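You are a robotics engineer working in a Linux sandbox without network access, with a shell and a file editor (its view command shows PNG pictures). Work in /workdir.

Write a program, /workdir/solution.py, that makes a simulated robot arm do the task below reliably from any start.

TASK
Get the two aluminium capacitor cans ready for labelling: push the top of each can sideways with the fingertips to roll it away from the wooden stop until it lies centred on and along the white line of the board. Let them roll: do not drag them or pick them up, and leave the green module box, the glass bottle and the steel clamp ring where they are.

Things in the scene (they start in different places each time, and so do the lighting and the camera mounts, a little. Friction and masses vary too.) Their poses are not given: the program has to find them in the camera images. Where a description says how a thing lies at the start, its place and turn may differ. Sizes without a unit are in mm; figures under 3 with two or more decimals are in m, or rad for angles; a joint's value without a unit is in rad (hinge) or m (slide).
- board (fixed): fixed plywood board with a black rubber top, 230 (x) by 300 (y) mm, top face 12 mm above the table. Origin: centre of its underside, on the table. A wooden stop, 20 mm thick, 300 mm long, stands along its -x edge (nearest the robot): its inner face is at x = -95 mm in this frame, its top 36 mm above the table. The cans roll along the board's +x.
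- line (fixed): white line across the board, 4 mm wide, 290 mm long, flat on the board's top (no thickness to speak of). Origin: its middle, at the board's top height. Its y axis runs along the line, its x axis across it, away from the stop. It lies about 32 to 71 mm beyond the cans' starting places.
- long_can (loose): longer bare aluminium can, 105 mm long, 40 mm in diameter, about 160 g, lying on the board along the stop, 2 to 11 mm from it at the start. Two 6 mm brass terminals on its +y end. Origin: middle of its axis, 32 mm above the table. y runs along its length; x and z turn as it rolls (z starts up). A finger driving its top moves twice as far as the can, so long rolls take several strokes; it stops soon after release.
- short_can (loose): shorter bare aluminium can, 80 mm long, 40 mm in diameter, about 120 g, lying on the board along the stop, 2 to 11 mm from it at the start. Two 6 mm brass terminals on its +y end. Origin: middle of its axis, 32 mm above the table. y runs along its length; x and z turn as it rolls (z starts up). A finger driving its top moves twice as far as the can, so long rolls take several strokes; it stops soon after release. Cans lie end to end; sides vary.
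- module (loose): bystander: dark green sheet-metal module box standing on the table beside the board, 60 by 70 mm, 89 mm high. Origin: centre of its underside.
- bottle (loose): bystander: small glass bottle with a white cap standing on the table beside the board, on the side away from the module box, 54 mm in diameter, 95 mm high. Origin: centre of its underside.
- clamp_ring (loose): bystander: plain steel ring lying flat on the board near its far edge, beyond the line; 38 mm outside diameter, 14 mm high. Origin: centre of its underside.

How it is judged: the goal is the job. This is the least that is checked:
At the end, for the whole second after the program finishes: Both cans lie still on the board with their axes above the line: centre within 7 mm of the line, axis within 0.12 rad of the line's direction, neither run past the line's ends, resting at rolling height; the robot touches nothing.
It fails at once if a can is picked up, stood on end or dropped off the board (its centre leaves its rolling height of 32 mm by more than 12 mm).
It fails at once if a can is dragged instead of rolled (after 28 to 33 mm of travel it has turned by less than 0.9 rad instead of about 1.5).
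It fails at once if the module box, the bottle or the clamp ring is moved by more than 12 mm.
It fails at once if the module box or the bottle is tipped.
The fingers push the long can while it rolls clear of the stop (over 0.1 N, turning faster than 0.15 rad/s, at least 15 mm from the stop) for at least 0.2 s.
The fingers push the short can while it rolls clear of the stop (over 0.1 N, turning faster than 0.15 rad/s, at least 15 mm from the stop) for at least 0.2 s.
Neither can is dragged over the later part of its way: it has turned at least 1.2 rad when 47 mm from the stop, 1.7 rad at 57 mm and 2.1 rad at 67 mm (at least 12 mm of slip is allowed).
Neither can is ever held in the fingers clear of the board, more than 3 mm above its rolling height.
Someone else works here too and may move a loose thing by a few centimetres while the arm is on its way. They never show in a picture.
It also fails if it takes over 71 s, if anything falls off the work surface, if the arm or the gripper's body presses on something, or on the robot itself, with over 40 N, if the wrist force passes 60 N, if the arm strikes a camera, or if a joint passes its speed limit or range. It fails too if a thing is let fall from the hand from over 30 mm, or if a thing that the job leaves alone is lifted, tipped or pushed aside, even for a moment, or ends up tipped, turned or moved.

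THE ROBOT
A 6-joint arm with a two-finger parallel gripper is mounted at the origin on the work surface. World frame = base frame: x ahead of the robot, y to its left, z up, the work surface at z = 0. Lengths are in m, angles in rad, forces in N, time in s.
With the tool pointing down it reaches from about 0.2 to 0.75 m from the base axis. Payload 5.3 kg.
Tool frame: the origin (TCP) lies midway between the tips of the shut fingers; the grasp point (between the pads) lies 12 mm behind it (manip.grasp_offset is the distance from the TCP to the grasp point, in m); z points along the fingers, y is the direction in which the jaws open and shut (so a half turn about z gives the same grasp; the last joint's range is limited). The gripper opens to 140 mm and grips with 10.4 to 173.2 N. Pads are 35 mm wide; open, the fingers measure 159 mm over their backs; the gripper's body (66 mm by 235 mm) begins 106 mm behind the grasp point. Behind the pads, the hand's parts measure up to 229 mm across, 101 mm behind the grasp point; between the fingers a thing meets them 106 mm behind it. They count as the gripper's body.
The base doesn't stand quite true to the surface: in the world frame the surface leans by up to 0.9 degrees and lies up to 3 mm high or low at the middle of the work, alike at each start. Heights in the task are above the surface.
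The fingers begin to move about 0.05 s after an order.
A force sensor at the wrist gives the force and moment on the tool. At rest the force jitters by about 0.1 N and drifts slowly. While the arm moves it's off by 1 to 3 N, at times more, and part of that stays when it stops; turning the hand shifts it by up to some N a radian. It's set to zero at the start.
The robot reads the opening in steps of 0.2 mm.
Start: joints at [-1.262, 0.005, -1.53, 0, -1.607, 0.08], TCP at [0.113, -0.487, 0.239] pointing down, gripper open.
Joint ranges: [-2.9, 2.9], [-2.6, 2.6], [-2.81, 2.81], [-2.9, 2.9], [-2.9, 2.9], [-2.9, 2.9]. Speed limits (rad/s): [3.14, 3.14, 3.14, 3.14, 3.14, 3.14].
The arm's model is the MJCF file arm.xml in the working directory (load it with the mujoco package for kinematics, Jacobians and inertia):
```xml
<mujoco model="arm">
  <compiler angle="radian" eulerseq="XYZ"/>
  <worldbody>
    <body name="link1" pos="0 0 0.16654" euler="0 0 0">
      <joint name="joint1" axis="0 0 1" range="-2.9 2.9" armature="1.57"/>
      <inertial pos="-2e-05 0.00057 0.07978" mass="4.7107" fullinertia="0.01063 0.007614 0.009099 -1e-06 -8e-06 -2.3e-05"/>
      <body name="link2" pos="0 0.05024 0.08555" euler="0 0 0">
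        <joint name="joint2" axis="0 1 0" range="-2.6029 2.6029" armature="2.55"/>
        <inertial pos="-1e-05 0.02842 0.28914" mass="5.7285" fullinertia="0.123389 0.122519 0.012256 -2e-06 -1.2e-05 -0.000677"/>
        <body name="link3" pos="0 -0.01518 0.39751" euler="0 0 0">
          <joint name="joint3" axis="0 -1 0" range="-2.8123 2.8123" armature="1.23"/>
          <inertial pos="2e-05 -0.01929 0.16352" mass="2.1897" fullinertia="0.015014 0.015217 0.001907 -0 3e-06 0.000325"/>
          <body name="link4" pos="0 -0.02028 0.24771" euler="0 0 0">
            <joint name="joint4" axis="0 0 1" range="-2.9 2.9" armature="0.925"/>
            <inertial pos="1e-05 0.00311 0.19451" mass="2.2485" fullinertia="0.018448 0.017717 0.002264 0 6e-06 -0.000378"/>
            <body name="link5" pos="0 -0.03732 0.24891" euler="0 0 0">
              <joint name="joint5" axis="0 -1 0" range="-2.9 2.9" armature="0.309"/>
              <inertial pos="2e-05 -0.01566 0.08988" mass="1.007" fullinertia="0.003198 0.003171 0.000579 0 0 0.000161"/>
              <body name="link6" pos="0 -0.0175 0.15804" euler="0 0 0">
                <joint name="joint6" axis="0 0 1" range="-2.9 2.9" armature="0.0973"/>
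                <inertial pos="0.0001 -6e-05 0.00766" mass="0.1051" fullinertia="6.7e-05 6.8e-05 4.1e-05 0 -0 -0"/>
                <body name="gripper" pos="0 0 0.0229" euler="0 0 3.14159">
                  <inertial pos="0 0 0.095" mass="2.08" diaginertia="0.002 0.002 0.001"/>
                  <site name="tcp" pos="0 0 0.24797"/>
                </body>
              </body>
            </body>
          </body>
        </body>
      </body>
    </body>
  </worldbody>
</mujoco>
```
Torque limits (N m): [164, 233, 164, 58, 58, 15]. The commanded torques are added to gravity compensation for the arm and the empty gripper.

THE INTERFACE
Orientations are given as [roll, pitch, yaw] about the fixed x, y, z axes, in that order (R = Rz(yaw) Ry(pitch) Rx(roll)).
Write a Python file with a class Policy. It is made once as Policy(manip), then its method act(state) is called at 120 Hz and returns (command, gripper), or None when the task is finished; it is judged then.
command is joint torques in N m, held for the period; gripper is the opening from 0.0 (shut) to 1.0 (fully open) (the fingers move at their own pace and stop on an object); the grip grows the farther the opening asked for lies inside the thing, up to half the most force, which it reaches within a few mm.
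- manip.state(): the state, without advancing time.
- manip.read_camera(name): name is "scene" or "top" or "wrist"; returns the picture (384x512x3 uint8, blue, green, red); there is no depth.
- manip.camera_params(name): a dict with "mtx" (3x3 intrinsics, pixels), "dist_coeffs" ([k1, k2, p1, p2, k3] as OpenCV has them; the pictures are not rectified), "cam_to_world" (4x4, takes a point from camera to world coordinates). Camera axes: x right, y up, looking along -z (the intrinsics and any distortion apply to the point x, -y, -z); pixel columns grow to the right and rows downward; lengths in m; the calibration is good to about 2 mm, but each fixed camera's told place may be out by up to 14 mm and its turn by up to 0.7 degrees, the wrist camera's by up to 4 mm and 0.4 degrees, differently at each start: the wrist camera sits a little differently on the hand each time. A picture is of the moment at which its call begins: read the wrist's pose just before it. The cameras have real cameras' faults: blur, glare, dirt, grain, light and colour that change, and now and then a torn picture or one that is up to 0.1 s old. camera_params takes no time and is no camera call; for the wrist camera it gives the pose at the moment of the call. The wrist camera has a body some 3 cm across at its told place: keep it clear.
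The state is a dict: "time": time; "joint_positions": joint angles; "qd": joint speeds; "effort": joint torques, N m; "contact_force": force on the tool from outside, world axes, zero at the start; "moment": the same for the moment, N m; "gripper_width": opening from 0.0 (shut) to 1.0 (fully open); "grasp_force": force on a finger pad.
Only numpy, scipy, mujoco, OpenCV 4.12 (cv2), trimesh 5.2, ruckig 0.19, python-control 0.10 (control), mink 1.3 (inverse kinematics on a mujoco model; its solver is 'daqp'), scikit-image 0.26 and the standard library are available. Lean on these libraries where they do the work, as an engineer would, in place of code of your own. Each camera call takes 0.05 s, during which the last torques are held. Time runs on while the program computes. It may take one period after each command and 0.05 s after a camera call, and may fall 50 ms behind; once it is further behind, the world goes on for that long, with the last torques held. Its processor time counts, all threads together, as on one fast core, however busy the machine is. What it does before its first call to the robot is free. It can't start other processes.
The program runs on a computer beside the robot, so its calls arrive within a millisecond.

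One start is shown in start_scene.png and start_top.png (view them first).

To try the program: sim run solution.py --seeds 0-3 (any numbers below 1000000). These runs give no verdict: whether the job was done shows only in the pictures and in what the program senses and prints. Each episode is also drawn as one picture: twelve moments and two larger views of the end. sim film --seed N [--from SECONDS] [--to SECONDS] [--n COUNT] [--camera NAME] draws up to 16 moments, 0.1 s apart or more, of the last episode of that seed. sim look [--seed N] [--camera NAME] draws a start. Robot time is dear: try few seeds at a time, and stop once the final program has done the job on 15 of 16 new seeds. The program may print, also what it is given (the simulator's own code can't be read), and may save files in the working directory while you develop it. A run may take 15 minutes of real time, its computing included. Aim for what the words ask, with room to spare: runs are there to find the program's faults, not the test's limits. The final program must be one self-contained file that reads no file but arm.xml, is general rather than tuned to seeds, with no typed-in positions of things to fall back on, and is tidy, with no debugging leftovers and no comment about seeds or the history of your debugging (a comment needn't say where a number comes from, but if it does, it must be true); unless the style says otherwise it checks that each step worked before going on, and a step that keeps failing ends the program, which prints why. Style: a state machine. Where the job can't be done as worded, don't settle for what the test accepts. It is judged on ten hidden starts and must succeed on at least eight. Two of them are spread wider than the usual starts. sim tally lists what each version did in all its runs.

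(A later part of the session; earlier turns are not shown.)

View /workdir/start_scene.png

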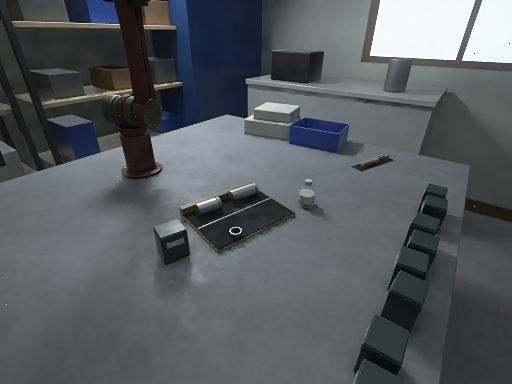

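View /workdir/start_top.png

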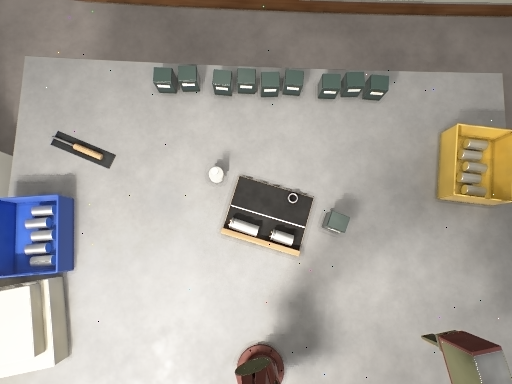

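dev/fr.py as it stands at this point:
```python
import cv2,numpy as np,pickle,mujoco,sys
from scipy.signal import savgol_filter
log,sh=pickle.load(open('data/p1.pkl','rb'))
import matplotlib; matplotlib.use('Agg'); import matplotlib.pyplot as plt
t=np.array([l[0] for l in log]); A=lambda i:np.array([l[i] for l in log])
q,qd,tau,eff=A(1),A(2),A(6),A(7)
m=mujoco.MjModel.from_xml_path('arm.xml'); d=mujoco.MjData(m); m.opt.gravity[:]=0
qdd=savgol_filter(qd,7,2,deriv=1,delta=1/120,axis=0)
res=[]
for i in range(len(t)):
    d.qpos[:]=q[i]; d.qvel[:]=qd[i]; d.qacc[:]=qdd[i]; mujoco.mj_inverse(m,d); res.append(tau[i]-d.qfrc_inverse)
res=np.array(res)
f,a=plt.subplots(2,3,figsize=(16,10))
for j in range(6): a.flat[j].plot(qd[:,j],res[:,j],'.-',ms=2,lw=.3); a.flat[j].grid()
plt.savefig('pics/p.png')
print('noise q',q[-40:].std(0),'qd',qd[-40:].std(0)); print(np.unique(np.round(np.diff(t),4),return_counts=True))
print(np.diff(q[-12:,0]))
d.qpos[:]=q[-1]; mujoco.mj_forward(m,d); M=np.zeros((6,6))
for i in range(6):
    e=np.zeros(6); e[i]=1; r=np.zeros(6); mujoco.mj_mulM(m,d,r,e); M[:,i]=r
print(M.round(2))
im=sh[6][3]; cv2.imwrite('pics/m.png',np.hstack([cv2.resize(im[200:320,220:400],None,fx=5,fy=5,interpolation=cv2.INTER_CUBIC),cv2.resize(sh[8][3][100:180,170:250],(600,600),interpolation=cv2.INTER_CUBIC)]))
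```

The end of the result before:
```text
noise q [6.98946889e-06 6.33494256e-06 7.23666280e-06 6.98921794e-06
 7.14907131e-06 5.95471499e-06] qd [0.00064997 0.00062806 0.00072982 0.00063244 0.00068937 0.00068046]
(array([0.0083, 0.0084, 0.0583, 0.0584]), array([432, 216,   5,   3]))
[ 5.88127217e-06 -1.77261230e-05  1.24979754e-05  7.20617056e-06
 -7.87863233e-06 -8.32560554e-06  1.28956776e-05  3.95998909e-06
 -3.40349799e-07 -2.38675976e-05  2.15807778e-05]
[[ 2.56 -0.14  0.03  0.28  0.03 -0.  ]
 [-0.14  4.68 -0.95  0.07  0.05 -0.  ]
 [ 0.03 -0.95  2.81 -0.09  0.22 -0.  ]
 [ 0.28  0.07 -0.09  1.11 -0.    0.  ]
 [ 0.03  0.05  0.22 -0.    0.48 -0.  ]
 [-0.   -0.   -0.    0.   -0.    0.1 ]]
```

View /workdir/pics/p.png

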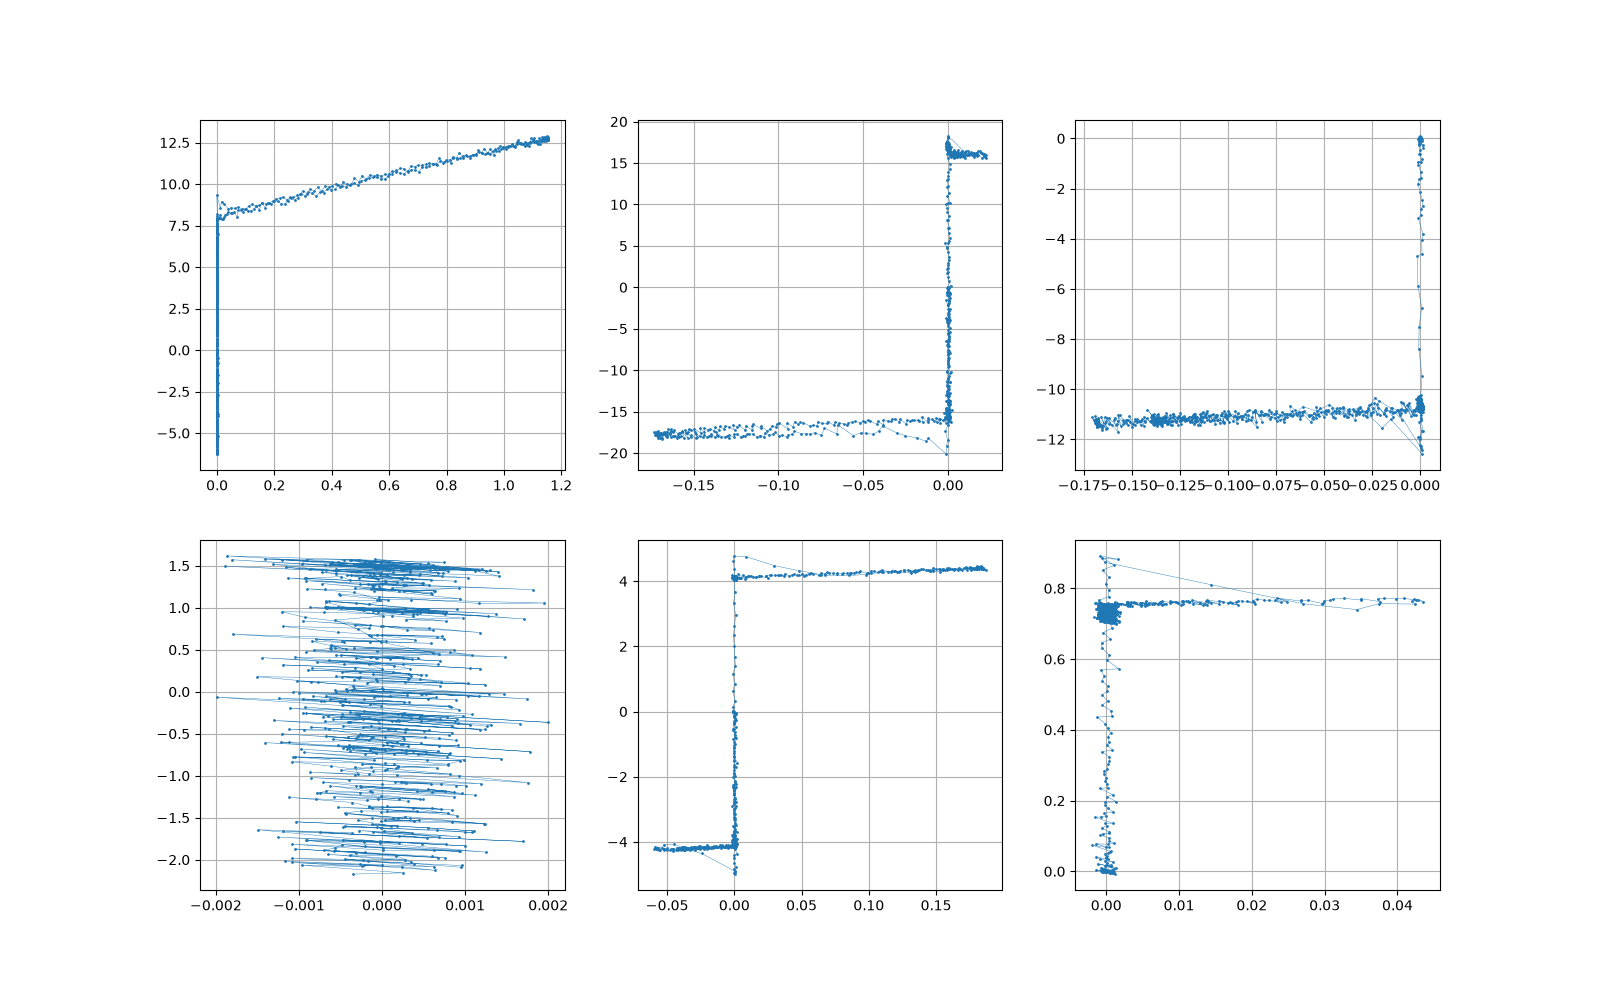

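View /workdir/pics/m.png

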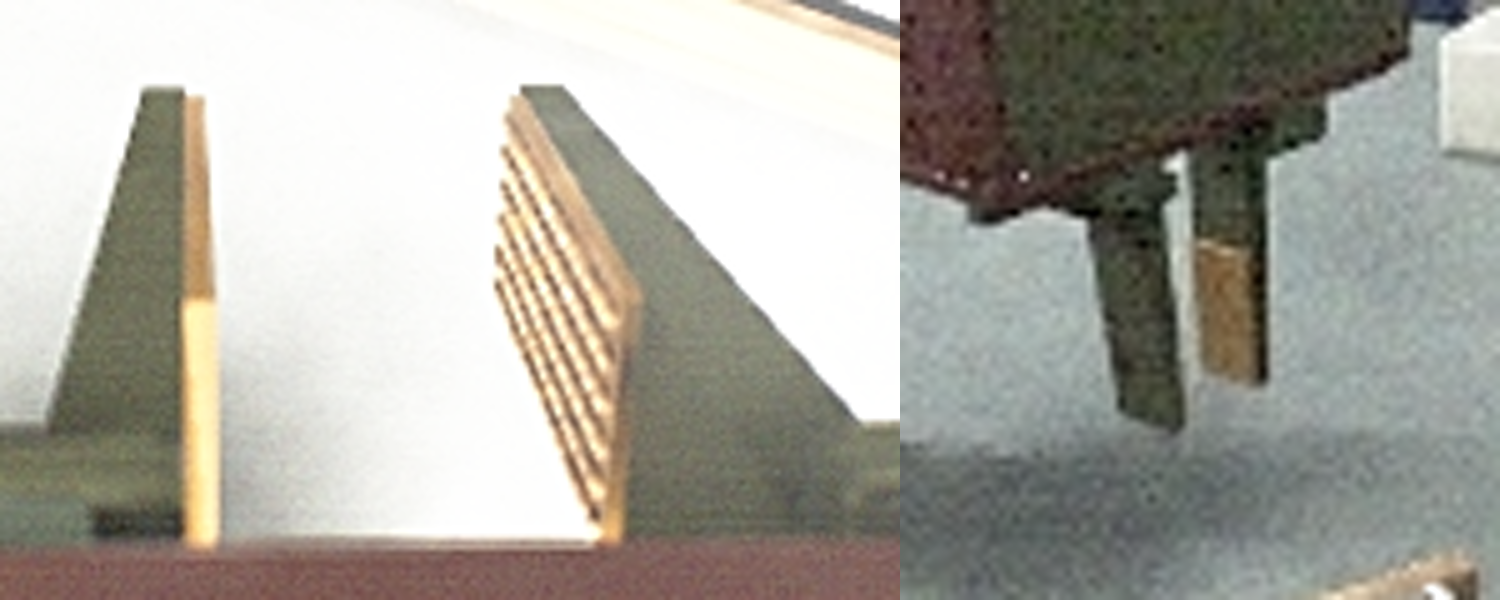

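```bash
cd /workdir; cat > dev/lag.py <<'EOF'
import numpy as np,pickle,mujoco
log,sh=pickle.load(open('data/p1.pkl','rb'))
t=np.array([l[0] for l in log]); A=lambda i:np.array([l[i] for l in log])
q,qd,tau,eff=A(1),A(2),A(6),A(7)
m=mujoco.MjModel.from_xml_path('arm.xml'); d=mujoco.MjData(m)
g=[]
for i in range(len(t)):
    d.qpos[:]=q[i]; d.qvel[:]=0; mujoco.mj_forward(m,d); g.append(d.qfrc_bias.copy())
e=eff-np.array(g)
for j in range(6):
    X=np.c_[np.stack([tau[5-k:len(t)-k,j] for k in range(5)],1),np.ones(len(t)-5)]
    c,r,*_=np.linalg.lstsq(X,e[5:,j],rcond=None); print(j,c.round(2),np.sqrt(r/len(t)))
EOF
python dev/lag.py
```

```text
0 [ 0.09  0.83 -0.02 -0.04  0.06  0.14] [0.50547715]
1 [ 0.11  0.82  0.02 -0.02  0.07 -0.28] [0.16259851]
2 [ 0.12  0.81  0.04 -0.01  0.03 -0.1 ] [0.1020657]
3 [-0.03  0.97  0.04 -0.02  0.04 -0.01] [0.05181181]
4 [ 0.21  0.78 -0.12  0.01  0.12 -0.06] [0.05566262]
5 [ 0.24  1.14 -0.35 -0.26  0.24 -0.01] [0.04781628]
```

```bash
cd /workdir; cat > solution.py <<'EOF'
"""Roll two capacitor cans from the wooden stop onto the white line.

The top camera finds the board, the wrist camera the line and the cans.  The flat
fingertips rest on top of a can with a regulated force and move sideways, so that
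the can rolls between them and the board.  Every stroke is followed by a new look.
"""
from dataclasses import dataclass
from enum import Enum, auto

import cv2
import mujoco
import numpy as np
from ruckig import InputParameter, Ruckig, Trajectory
from scipy.ndimage import gaussian_filter1d, uniform_filter1d
from scipy.optimize import least_squares
from scipy.spatial.transform import Rotation

cv2.setNumThreads(1)
PERIOD = 1 / 120

# The things (m).
BOARD_SIZE = (0.230, 0.300)
BOARD_Z = 0.012
STOP_FACE = -0.095
LINE_LENGTH = 0.290
RADIUS = 0.020
AXIS_Z = BOARD_Z + RADIUS
CAN_TOP = AXIS_Z + RADIUS
CAN_LENGTH = {"long": 0.105, "short": 0.080}

# The method.
SURVEY_Z = 0.20          # fingertip height for a view of the whole board
LOOK_Z = 0.085           # fingertip height for a close view of one can
LOOK_BACK = 0.040        # fingertips behind the can, so that they do not hide it
MAX_ROLL = 0.024         # can travel per stroke; the fingertips are 35 mm long
PRESS = 7.0              # N
ADMITTANCE = 0.0010      # m/s per N of force error
ON_LINE = 0.002
SKEW_LIMIT = 0.08        # rad
MAX_TRIES = 4
TIME_LIMIT = 66.0        # s

# Limits of speed, acceleration and jerk for x, y, z and yaw.
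TRAVEL = ([0.45, 0.45, 0.3, 1.2], [1.0, 1.0, 1.0, 3.0], [6.0, 6.0, 6.0, 20.0])
NEAR = ([0.2, 0.2, 0.15, 0.8], [0.7, 0.7, 0.7, 3.0], [6.0, 6.0, 6.0, 20.0])
STROKE = ([0.045, 0.045, 0.045, 0.3], [0.15, 0.15, 0.15, 1.0], [1.5, 1.5, 1.5, 10.0])


class StepFailed(Exception):
    """A step did not do what it should; the message says why."""


@dataclass
class Frame:
    """A pose in the plane of the table."""
    origin: np.ndarray
    yaw: float

    @property
    def axes(self):
        c, s = np.cos(self.yaw), np.sin(self.yaw)
        return np.array([[c, -s], [s, c]])

    def to_world(self, x, y):
        return self.origin + self.axes @ [x, y]

    def to_local(self, point):
        return (point - self.origin) @ self.axes

    def moved(self, x, y, yaw=0.0):
        return Frame(self.to_world(x, y), self.yaw + yaw)


# ---------------------------------------------------------------- vision

def span(low, high, step):
    return low + step * np.arange(round((high - low) / step) + 1)


class View:
    """An undistorted grey picture and the camera that took it."""

    def __init__(self, pictures, params):
        self.mtx = np.array(params["mtx"], float)
        pose = np.array(params["cam_to_world"], float)
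        self.eye = pose[:3, 3]
        self.rotation = np.diag([1.0, -1.0, -1.0]) @ pose[:3, :3].T
        # The median of several pictures drops a torn or stale one.
        grey = np.median([cv2.cvtColor(p, cv2.COLOR_BGR2GRAY) for p in pictures], axis=0)
        self.grey = cv2.undistort(grey.astype(np.float32), self.mtx,
                                  np.array(params["dist_coeffs"], float))

    def flat(self, frame, xs, ys, z):
        """The picture as it falls on the plane at height z; rows are ys, columns xs."""
        plane = np.zeros((3, 3))
        plane[:2, :2] = frame.axes * [xs[1] - xs[0], ys[1] - ys[0]]
        plane[:, 2] = np.append(frame.to_world(xs[0], ys[0]), z) - self.eye
        return cv2.warpPerspective(self.grey, self.mtx @ self.rotation @ plane, (len(xs), len(ys)),
                                   flags=cv2.INTER_LINEAR | cv2.WARP_INVERSE_MAP,
                                   borderMode=cv2.BORDER_REPLICATE)


def find_board(view):
    """Rough pose of the board: a dark rectangle with the stop on the robot's side."""
    step, margin = 0.004, 0.024
    half_x, half_y = BOARD_SIZE[0] / 2, BOARD_SIZE[1] / 2
    x, y = np.meshgrid(span(-half_x - margin, half_x + margin, step),
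                       span(-half_y - margin, half_y + margin, step))
    template = np.ones(x.shape, np.float32)
    template[(x > STOP_FACE) & (x < half_x) & (abs(y) < half_y)] = 0.0
    template[(x > STOP_FACE) & (x < STOP_FACE + 2.4 * RADIUS) & (abs(y) < half_y - 0.02)] = 0.7
    reach = Frame(np.array([0.5, 0.0]), 0.0)
    xs = ys = span(-0.48, 0.48, step)
    best, board = 0.0, None
    for yaw in span(-1.0, 1.0, 0.04):
        frame = reach.moved(0, 0, yaw)
        scores = cv2.matchTemplate(np.sqrt(view.flat(frame, xs, ys, BOARD_Z)), template,
                                   cv2.TM_CCOEFF_NORMED)
        _, score, _, (col, row) = cv2.minMaxLoc(scores)
        if score > best:
            best, board = score, frame.moved(xs[col] - x[0, 0], ys[row] - y[0, 0])
    if best < 0.5:
        raise StepFailed("the top camera shows no board")
    return board


def ridges(view, frame, xs, ys):
    """How much each point of the board's plane looks like a thin white line on black (0 to 1)."""
    step = xs[1] - xs[0]
    side = round(0.005 / step)
    wide = span(xs[0] - side * step, xs[-1] + side * step, step)
    grey = cv2.GaussianBlur(view.flat(frame, wide, ys, BOARD_Z), (0, 0), 0.0008 / step)
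    middle, beside = grey[:, side:-side], np.maximum(grey[:, :-2 * side], grey[:, 2 * side:])
    return np.maximum(middle - beside, 0) / (middle + 10)


def find_line(view, board):
    """Search the board for the line."""
    xs, ys = span(-0.08, 0.08, 0.001), span(-0.19, 0.19, 0.001)
    length = round(LINE_LENGTH / 0.001)
    best, line = 0.0, None
    for yaw in span(-0.12, 0.12, 0.01):
        frame = board.moved(0, 0, yaw)
        scores = uniform_filter1d(np.minimum(ridges(view, frame, xs, ys), 0.4), length,
                                  axis=0, mode="constant")
        _, score, _, (col, row) = cv2.minMaxLoc(scores)
        if score > best:
            best, line = score, frame.moved(xs[col], ys[row])
    if best < 0.12:
        raise StepFailed("the wrist camera shows no white line")
    return refit_line(view, line)


def refit_line(view, line):
    """Fit the line to those pieces of it that show; the old pose holds where they are few."""
    xs, ys = span(-0.006, 0.006, 0.0005), span(-0.14, 0.14, 0.002)
    ridge = ridges(view, line, xs, ys)
    rows = ridge.max(axis=1) > 0.25
    if rows.sum() < 12:
        return line
    weights = ridge[rows] ** 2
    x, y = weights @ xs / weights.sum(axis=1), ys[rows]
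    fit = least_squares(lambda p: np.append((p[0] - p[1] * y - x) / 0.0005, p[1] / 0.003),
                        [np.median(x), 0.0], loss="cauchy", x_scale=[0.001, 0.01])
    return line.moved(fit.x[0], 0, fit.x[1])


def find_stop(view, line):
    """Where the black rubber ends at the stop, as x in the line's frame."""
    xs, ys = span(-0.15, -0.015, 0.001), span(-0.14, 0.14, 0.002)
    darkest = np.percentile(view.flat(line, xs, ys, BOARD_Z), 10, axis=0)
    rise = gaussian_filter1d(np.sqrt(darkest), 2.0, order=1)
    return xs[np.argmin(rise)]


def on_rubber(view, line, stop_x, frame, xs, ys):
    """Which points at the height of the cans' axes have plain black rubber behind them."""
    points = frame.origin + np.stack(np.meshgrid(xs, ys), axis=-1) @ frame.axes.T
    stretch = (view.eye[2] - BOARD_Z) / (view.eye[2] - AXIS_Z)
    behind = line.to_local(view.eye[:2] + stretch * (points - view.eye[:2]))
    x, y = behind[..., 0], behind[..., 1]
    return (x > stop_x + 0.001) & (abs(x) > 0.0035) & (abs(y) < BOARD_SIZE[1] / 2 - 0.003)


def find_cans(view, line, stop_x):
    """Rough poses of both cans: the two rectangles that cover most of what is bright on the rubber."""
    step = 0.002
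    xs, ys = span(stop_x - 0.03, 0.08, step), span(-0.19, 0.19, step)
    grey = view.flat(line, xs, ys, AXIS_Z)[on_rubber(view, line, stop_x, line, xs, ys)]
    black, bright = np.percentile(grey, [35, 92])
    candidates = {name: [] for name in CAN_LENGTH}
    for yaw in span(-0.5, 0.5, 0.05):
        frame = line.moved(0, 0, yaw)
        level = (view.flat(frame, xs, ys, AXIS_Z) - black) / max(bright - black, 1.0)
        evidence = np.clip(5 * level - 1, -1, 1) * on_rubber(view, line, stop_x, frame, xs, ys)
        for name, length in CAN_LENGTH.items():
            box = (2 * round(RADIUS / step) + 1, 2 * round(length / 2 / step) + 1)
            scores = cv2.blur(evidence, box, borderType=cv2.BORDER_CONSTANT)
            for row in range(len(ys)):
                col = scores[row].argmax()
                if scores[row, col] > 0.35:
                    candidates[name].append((scores[row, col] * length,
                                             *frame.to_world(xs[col], ys[row]), frame.yaw))
    long, short = (np.reshape(candidates[name], (-1, 4)) for name in CAN_LENGTH)
    gap = line.to_local(long[:, 1:3])[:, 1, None] - line.to_local(short[:, 1:3])[:, 1]
    total = (long[:, 0, None] + short[:, 0]) * (abs(gap) > 0.45 * sum(CAN_LENGTH.values()))
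    if not total.any():
        raise StepFailed("the wrist camera does not show both cans")
    i, j = np.unravel_index(total.argmax(), total.shape)
    return {"long": Frame(long[i, 1:3], long[i, 3]), "short": Frame(short[j, 1:3], short[j, 3])}


def refit_can(view, line, stop_x, can, length):
    """Fit a cylinder to the two long edges of a can, where they show against the rubber."""
    step = 0.0005
    for window in (0.007, 0.003):
        xs = span(-0.036, 0.036, step)
        ys = span(-length / 2 + 0.006, length / 2 - 0.012, 0.002)
        grey = np.log(view.flat(can, xs, ys, AXIS_Z) + 20)
        slope = gaussian_filter1d(gaussian_filter1d(grey, 1.0, axis=0), 1.5, axis=1, order=1)
        rubber = on_rubber(view, line, stop_x, can, xs, ys)
        eye_x, height = can.to_local(view.eye[:2])[0], view.eye[2] - AXIS_Z
        samples = []
        for side in (-1, 1):
            # The axis lies one radius from the ray that grazes the can.
            axis_x = xs - side * RADIUS * np.hypot(1, (xs - eye_x) / height)
            edge = -side * slope * (abs(axis_x) < window)
            for row, col in enumerate(edge.argmax(axis=1)):
                if edge[row, col] > 0.03 and rubber[row, col] and rubber[row, col + 3 * side]:
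                    near = slice(col - 2, col + 3)
                    weights = np.maximum(edge[row, near], 0)
                    samples.append((np.average(axis_x[near], weights=weights), ys[row], side))
        if len(samples) < 0.5 * len(ys):
            raise StepFailed("the can's edges do not show")
        x, y, side = np.transpose(samples)
        fit = least_squares(
            lambda p: np.append((p[0] - p[1] * y + p[2] * side - x) / 0.0005, p[2] / 0.001),
            [np.median(x), 0.0, 0.0], loss="soft_l1", x_scale=[0.001, 0.02, 0.001])
        can = can.moved(fit.x[0], 0, fit.x[1])
    if np.sum(abs(fit.fun) < 2) < 0.5 * len(ys):
        raise StepFailed("the can's edges are not straight")
    return can


# ---------------------------------------------------------------- arm

class Arm:
    """Joint servo that follows a goal (x, y, z, yaw) with the tool pointing down."""
    BANDWIDTH = 45.0                                         # rad/s
    COULOMB = np.array([8.0, 16.0, 10.7, 4.0, 4.1, 0.75])    # N m
    VISCOUS = np.array([4.0, 6.0, 3.5, 1.5, 1.5, 0.4])       # N m s

    def __init__(self):
        self.model = mujoco.MjModel.from_xml_path("arm.xml")
        self.model.opt.gravity[:] = 0
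        self.data = mujoco.MjData(self.model)
        self.coulomb = self.COULOMB.copy()
        self.integral = np.zeros(6)
        self.q = self.qd = self.q_goal = self.goal = None

    def sense(self, state):
        self.q, self.qd = np.array(state["joint_positions"]), np.array(state["qd"])
        if self.goal is None:
            self.q_goal, self.goal = self.q.copy(), self.pose()

    def kinematics(self, q):
        self.data.qpos[:] = q
        mujoco.mj_kinematics(self.model, self.data)
        mujoco.mj_comPos(self.model, self.data)
        jacobian = np.zeros((6, 6))
        mujoco.mj_jacSite(self.model, self.data, jacobian[:3], jacobian[3:], 0)
        return self.data.site_xpos[0].copy(), self.data.site_xmat[0].reshape(3, 3).copy(), jacobian

    def pose(self):
        position, rotation, _ = self.kinematics(self.q)
        return np.append(position, np.arctan2(rotation[1, 0], rotation[0, 0]))

    def rest(self):
        """Gravity is compensated, so joint friction alone holds the arm still."""
        self.integral[:] = 0
        return np.zeros(6)

    def follow(self, goal, velocity=np.zeros(4), acceleration=np.zeros(4)):
        self.goal = np.array(goal)
        wanted = Rotation.from_euler("xyz", [np.pi, 0, goal[3]]).as_matrix()
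        for _ in range(2):
            position, rotation, jacobian = self.kinematics(self.q_goal)
            turn = Rotation.from_matrix(wanted @ rotation.T).as_rotvec()
            self.q_goal += np.linalg.solve(jacobian, np.append(goal[:3] - position, turn))
        qd_goal, qdd_goal = (np.linalg.solve(jacobian, np.insert(rate, 3, [0, 0]))
                             for rate in (velocity, acceleration))

        w, error = self.BANDWIDTH, self.q_goal - self.q
        self.integral = np.clip(self.integral + 0.2 * w ** 3 * error * PERIOD, -4, 4)
        self.data.qpos[:], self.data.qvel[:] = self.q, self.qd
        self.data.qacc[:] = qdd_goal + w * w * error + 1.6 * w * (qd_goal - self.qd) + self.integral
        mujoco.mj_inverse(self.model, self.data)
        direction = np.tanh((qd_goal + 10 * error) / 0.004)
        return self.data.qfrc_inverse + self.coulomb * direction + self.VISCOUS * qd_goal


def plan(start, end, limits):
    """A jerk-limited straight move from rest to rest."""
    request = InputParameter(4)
    request.current_position, request.target_position = list(start), list(end)
    request.max_velocity, request.max_acceleration, request.max_jerk = limits
    request.synchronization = type(request.synchronization).Phase
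    trajectory = Trajectory(4)
    Ruckig(4).calculate(request, trajectory)
    return trajectory


def hand_pose(frame, x, z):
    return np.array([*frame.to_world(x, 0), z, frame.yaw])


# ---------------------------------------------------------------- task

class State(Enum):
    FIND_BOARD = auto()
    SURVEY = auto()
    LOOK = auto()
    TOUCH = auto()
    ROLL = auto()
    RELEASE = auto()
    WITHDRAW = auto()
    DONE = auto()


class Policy:
    """Each state is a generator that yields joint torques and returns the next state."""

    def __init__(self, manip):
        self.manip = manip
        self.arm = Arm()
        self.sensed = None
        self.opening = 0.0
        self.board = self.line = self.stop_x = None
        self.cans = {}
        self.todo = []
        self.roll = 0.0
        self.touch_z = None
        self.tare = 0.0
        self.machine = self.run()

    def act(self, state):
        self.sensed = state
        self.arm.sense(state)
        torque = next(self.machine, None)
        return None if torque is None else (torque, self.opening)

    def run(self):
        handlers = {State.FIND_BOARD: self.find_board, State.SURVEY: self.survey,
                    State.LOOK: self.look, State.TOUCH: self.touch, State.ROLL: self.stroke,
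                    State.RELEASE: self.release, State.WITHDRAW: self.withdraw}
        state = State.FIND_BOARD
        while state is not State.DONE:
            try:
                state = yield from handlers[state]()
            except StepFailed as failure:
                print(f"Stopped in {state.name}: {failure}")
                return

    # Building blocks.

    @property
    def time(self):
        return self.sensed["time"]

    def rest(self, duration):
        end = self.time + duration
        while self.time < end:
            yield self.arm.rest()

    def move(self, goal, limits):
        trajectory, start = plan(self.arm.goal, goal, limits), self.time
        while self.time - start < trajectory.duration + 0.05:
            yield self.arm.follow(*map(np.array, trajectory.at_time(self.time - start)))

    def photograph(self, camera):
        yield from self.rest(0.12)
        params = self.manip.camera_params(camera)
        return View([self.manip.read_camera(camera) for _ in range(3)], params)

    def pressure(self):
        return self.sensed["contact_force"][2] - self.tare

    def press(self, goal, velocity, acceleration, force):
        """Follow the goal sideways while the height gives way to hold the force."""
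        velocity[2] = np.clip(ADMITTANCE * (self.pressure() - force), -0.01, 0.03)
        goal[2] = self.arm.goal[2] + velocity[2] * PERIOD
        return self.arm.follow(goal, velocity, acceleration)

    # States.

    def find_board(self):
        view = yield from self.photograph("top")
        self.board = find_board(view)
        yield self.arm.rest()
        return State.SURVEY

    def survey(self):
        yield from self.move(hand_pose(self.board, -0.09, SURVEY_Z), TRAVEL)
        view = yield from self.photograph("wrist")
        self.line = find_line(view, self.board)
        self.stop_x = find_stop(view, self.line)
        self.cans = find_cans(view, self.line, self.stop_x)
        self.todo = list(self.cans)
        yield self.arm.rest()
        return State.LOOK

    def look(self):
        name = self.todo[0]
        over = Frame(self.cans[name].origin, self.line.yaw)
        yield from self.move(hand_pose(over, -LOOK_BACK, LOOK_Z), NEAR)
        view = yield from self.photograph("wrist")
        self.line = refit_line(view, self.line)
        self.cans = find_cans(view, self.line, self.stop_x)
        can = self.cans[name] = refit_can(view, self.line, self.stop_x, self.cans[name], CAN_LENGTH[name])
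        yield self.arm.rest()
        offset, along = self.line.to_local(can.origin)
        skew = can.yaw - self.line.yaw
        print(f"{self.time:5.1f} s: {name} can {1000 * offset:+.1f} mm from the line, "
              f"{1000 * along:+.0f} mm along it, skew {skew:+.3f} rad")
        if self.time > TIME_LIMIT:
            raise StepFailed("out of time")
        if abs(offset) < ON_LINE:
            self.todo.pop(0)
            return State.LOOK if self.todo else State.WITHDRAW
        self.roll = -offset / np.ceil(abs(offset) / MAX_ROLL) / np.cos(skew)
        return State.TOUCH

    def touch(self):
        can = self.cans[self.todo[0]]
        top, doubt = (CAN_TOP, 0.008) if self.touch_z is None else (self.touch_z, 0.004)
        yield from self.move(hand_pose(can, -self.roll / 2, top + doubt), NEAR)
        readings = []
        for _ in range(12):
            yield self.arm.follow(self.arm.goal)
            readings.append(self.sensed["contact_force"][2])
        self.tare = np.mean(readings[4:])
        firm = 0
        while firm < 6:
            if self.arm.goal[2] < top - doubt:
                raise StepFailed("no can under the fingertips")
            yield self.press(self.arm.goal.copy(), np.zeros(4), np.zeros(4), PRESS)
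            firm = firm + 1 if self.pressure() > 0.7 * PRESS else 0
        self.touch_z = self.arm.pose()[2]
        return State.ROLL

    def stroke(self):
        can = self.cans[self.todo[0]]
        trajectory = plan(self.arm.goal, hand_pose(can, 1.5 * self.roll, self.arm.goal[2]), STROKE)
        start = self.time
        while self.time - start < trajectory.duration + 0.1:
            yield self.press(*map(np.array, trajectory.at_time(self.time - start)), PRESS)
        self.cans[self.todo[0]] = can.moved(self.roll, 0)
        return State.RELEASE

    def release(self):
        yield from self.move(self.arm.goal + [0, 0, 0.006, 0], STROKE)
        return State.LOOK

    def withdraw(self):
        yield from self.move(hand_pose(self.board, -0.09, SURVEY_Z), TRAVEL)
        yield from self.rest(0.1)
        return State.DONE
EOF
cat > dev/dbg.py <<'EOF'
import pickle, time as _t, os
exec(compile(open('/workdir/solution.py').read(),'solution.py','exec'))
_P=Policy
class _M:
    def __init__(s,m): s.m=m; s.shots=[]; s.grasp_offset=m.grasp_offset
    def state(s): return s.m.state()
    def camera_params(s,n):
        p=s.m.camera_params(n); s.shots.append([n,s.m.state()['time'],p,[]]); return p
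    def read_camera(s,n):
        im=s.m.read_camera(n); s.shots[-1][3].append(im); return im
class Policy(_P):
    def __init__(s,m):
        s.mm=_M(m); s.log=[]; super().__init__(s.mm)
    def act(s,st):
        try: r=super().act(st)
        except Exception:
            import traceback; print(traceback.format_exc()); r=None
        if r is None:
            k=0
            while os.path.exists(f'data/r{k}.pkl'): k+=1
            pickle.dump((s.log,s.mm.shots),open(f'data/r{k}.pkl','wb')); print('saved',k)
        else:
            s.log.append((st['time'],s.arm.q,s.arm.q_goal.copy(),s.arm.goal.copy(),s.arm.pose(),r[0],np.array(st['contact_force']),s.tare,np.array(st['moment'])))
        return r
EOF
cat > dev/t0.py <<'EOF'
import sys; sys.path.insert(0,'.')
from solution import *
import pickle,time
log,sh=pickle.load(open('data/p1.pkl','rb'))
V=lambda i:View([sh[i][3]],sh[i][2])
t=time.time(); b=find_board(V(0)); print(b,time.time()-t)
for i in (3,6):
    v=V(i); t=time.time(); l=find_line(v,b); s=find_stop(v,l); print(l,s,time.time()-t); t=time.time()
    c=find_cans(v,l,s); print(time.time()-t)
    for n in c:
        r=refit_can(v,l,s,c[n],CAN_LENGTH[n]); print(n,l.to_local(c[n].origin),c[n].yaw-l.yaw,l.to_local(r.origin),r.yaw-l.yaw)
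for i in range(1,7):
    print(find_board(View([cv2.imread(f'pics/look_{i}.png')],sh[0][2])))
EOF
python dev/t0.py
```

```text
Frame(origin=array([ 0.53519921, -0.05591078]), yaw=np.float64(-0.31999999999999995)) 0.11878824234008789
Frame(origin=array([ 0.52019694, -0.05484681]), yaw=np.float64(-0.3370741867904848)) -0.089 0.06059670448303223
0.24973297119140625
long [-0.061 -0.076] 0.0 [-0.06040443 -0.07599896] -0.029340407666941792
short [-0.063  0.072] 0.0 [-0.06201519  0.07199927] -0.015509701980798096
Frame(origin=array([ 0.52066303, -0.05501168]), yaw=np.float64(-0.33727385208587457)) -0.074 0.07315230369567871
0.14538955688476562
Traceback (most recent call last):
  File "/workdir/dev/t0.py", line 11, in <module>
    r=refit_can(v,l,s,c[n],CAN_LENGTH[n]); print(n,l.to_local(c[n].origin),c[n].yaw-l.yaw,l.to_local(r.origin),r.yaw-l.yaw)
  File "/workdir/solution.py", line 234, in refit_can
    raise StepFailed("the can's edges do not show")
solution.StepFailed: the can's edges do not show
```

```bash
cd /workdir; cat > dev/t0.py <<'EOF'
import sys; sys.path.insert(0,'.')
from solution import *
import pickle,time
log,sh=pickle.load(open('data/p1.pkl','rb'))
V=lambda i:View([sh[i][3]],sh[i][2])
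b=find_board(V(0)); out=[]
for i in (3,6):
    v=V(i); l=find_line(v,b); s=find_stop(v,l)
    c=find_cans(v,l,s)
    xs,ys=span(-.13,.1,.0005),span(-.19,.19,.0005)
    g=v.flat(l,xs,ys,AXIS_Z); im=np.dstack([g,g,g*on_rubber(v,l,s,l,xs,ys)]); out.append(im)
    for n in c: print(n,l.to_local(c[n].origin),c[n].yaw-l.yaw)
cv2.imwrite('pics/m.png',np.hstack(out))
for i in range(1,7):
    print(find_board(View([cv2.imread(f'pics/look_{i}.png')],sh[0][2])))
EOF
python dev/t0.py
```

View /workdir/pics/m.png

```text
long [-0.061 -0.076] 0.0
short [-0.063  0.072] 0.0
long [-0.05449935 -0.08105443] 0.15000000000000002
short [-0.064  0.072] 0.0
Frame(origin=array([ 0.53519921, -0.05591078]), yaw=np.float64(-0.31999999999999995))
Frame(origin=array([0.5935666 , 0.15953147]), yaw=np.float64(0.32000000000000006))
Frame(origin=array([0.59449272, 0.03400184]), yaw=np.float64(-0.31999999999999995))
Frame(origin=array([0.59868087, 0.00995414]), yaw=np.float64(0.040000000000000036))
Frame(origin=array([0.69826842, 0.00382559]), yaw=np.float64(-0.31999999999999995))
Frame(origin=array([0.60098996, 0.05460795]), yaw=np.float64(-0.16000000000000003))
[ WARN:0@1.400] global loadsave.cpp:1063 imwrite_ Unsupported depth image for selected encoder is fallbacked to CV_8U.
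```

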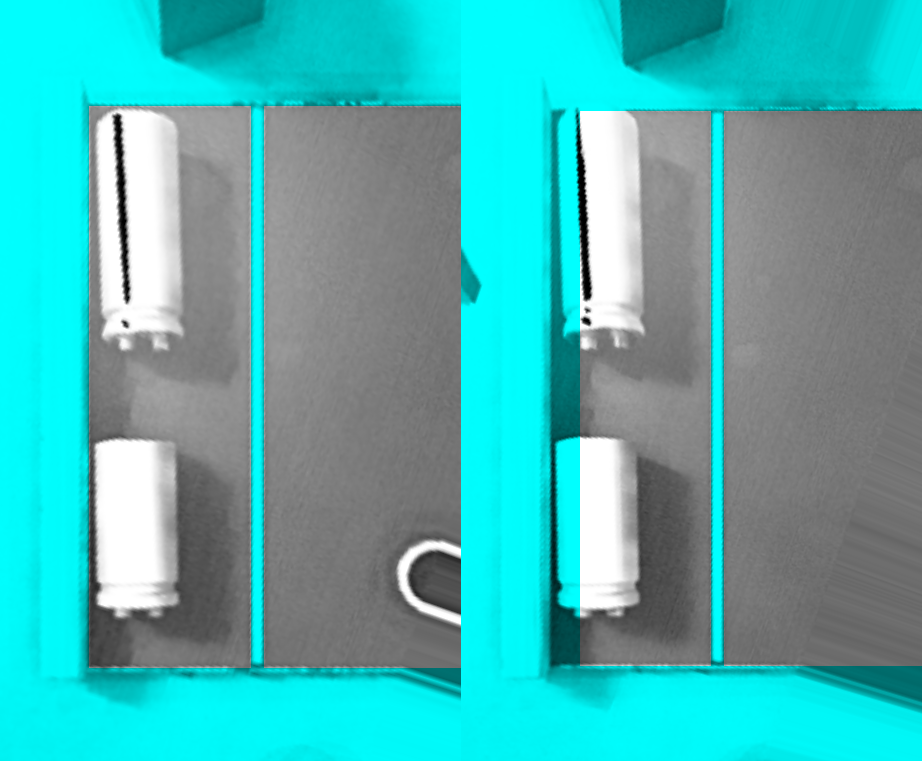

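```bash
cd /workdir; python - <<'EOF'
s=open('solution.py').read()
s=s.replace('''        grey = np.median([cv2.cvtColor(p, cv2.COLOR_BGR2GRAY) for p in pictures], axis=0)
''','''        grey = np.median([mend_glare(p) for p in pictures], axis=0)
''')
s=s.replace('''class View:
''','''def mend_glare(picture):
    """The picture in grey, with the black holes that glare burns into highlights filled in."""
    grey = cv2.cvtColor(picture, cv2.COLOR_BGR2GRAY)
    closed = cv2.morphologyEx(grey, cv2.MORPH_CLOSE, np.ones((11, 11), np.uint8))
    burnt = cv2.dilate(np.uint8((grey < 25) & (closed > 235)), np.ones((5, 5), np.uint8))
    return np.where(burnt, closed, grey)


class View:
''')
open('solution.py','w').write(s)
EOF
python dev/t0.py 2>&1 | head -4; sim run dev/dbg.py --seeds 0-1
```

```text
[ WARN:0@1.803] global loadsave.cpp:1063 imwrite_ Unsupported depth image for selected encoder is fallbacked to CV_8U.
long [-0.0609271  -0.07705121] -0.04999999999999999
short [-0.063  0.072] 0.0
long [-0.061 -0.08 ] 0.0
seed 0: ran (14.6 s, 0.17 s of it while the program computed)
  peaks (forces smoothed over 0.04 s; joint_speed as a share of its limit): {'wrist_N': 8.65, 'joint_speed': 0.47}
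  printed:
      3.7 s: long can -60.7 mm from the line, -82 mm along it, skew -0.027 rad
      8.9 s: long can -40.7 mm from the line, -88 mm along it, skew -0.030 rad
    Stopped in LOOK: the can's edges do not show
    saved 0
seed 1: ran (71.49 s, 0.18 s of it while the program computed)
  peaks (forces smoothed over 0.04 s; joint_speed as a share of its limit): {'wrist_N': 26.09, 'joint_speed': 0.48}
  printed:
      4.2 s: long can -45.0 mm from the line, +68 mm along it, skew +0.004 rad
      9.4 s: long can -22.8 mm from the line, +70 mm along it, skew +0.002 rad
     13.8 s: long can +5.0 mm from the line, +70 mm along it, skew -0.002 rad
     18.4 s: long can +3.5 mm from the line, +70 mm along it, skew +0.000 rad
     22.8 s: long can +0.3 mm from the line, +70 mm along it, skew +0.000 rad
     24.4 s: short can -45.9 mm from the line, -66 mm along it, skew +0.000 rad
     28.8 s: short can -23.3 mm from the line, -68 mm along it, skew -0.005 rad
     33.2 s: short can +6.9 mm from the line, -68 mm along it, skew -0.003 rad
     38.1 s: short can +4.1 mm from the line, -66 mm along it, skew -0.006 rad
     42.7 s: short can +4.1 mm from the line, -68 mm along it, skew +0.001 rad
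     47.3 s: short can +4.0 mm from the line, -68 mm along it, skew -0.003 rad
     51.8 s: short can +3.5 mm from the line, -68 mm along it, skew -0.001 rad
     56.4 s: short can +3.8 mm from the line, -68 mm along it, skew -0.001 rad
     61.1 s: short can +3.5 mm from the line, -68 mm along it, skew +0.000 rad
     65.6 s: short can +3.2 mm from the line, -66 mm along it, skew -0.004 rad
     70.1 s: short can +3.3 mm from the line, -68 mm along it, skew -0.007 rad
    Stopped in LOOK: out of time
    saved 1
seed 0 drawn, picture: /workdir/pics/film_3_0.png
seed 1 drawn, picture: /workdir/pics/film_3_1.png
2 run
```

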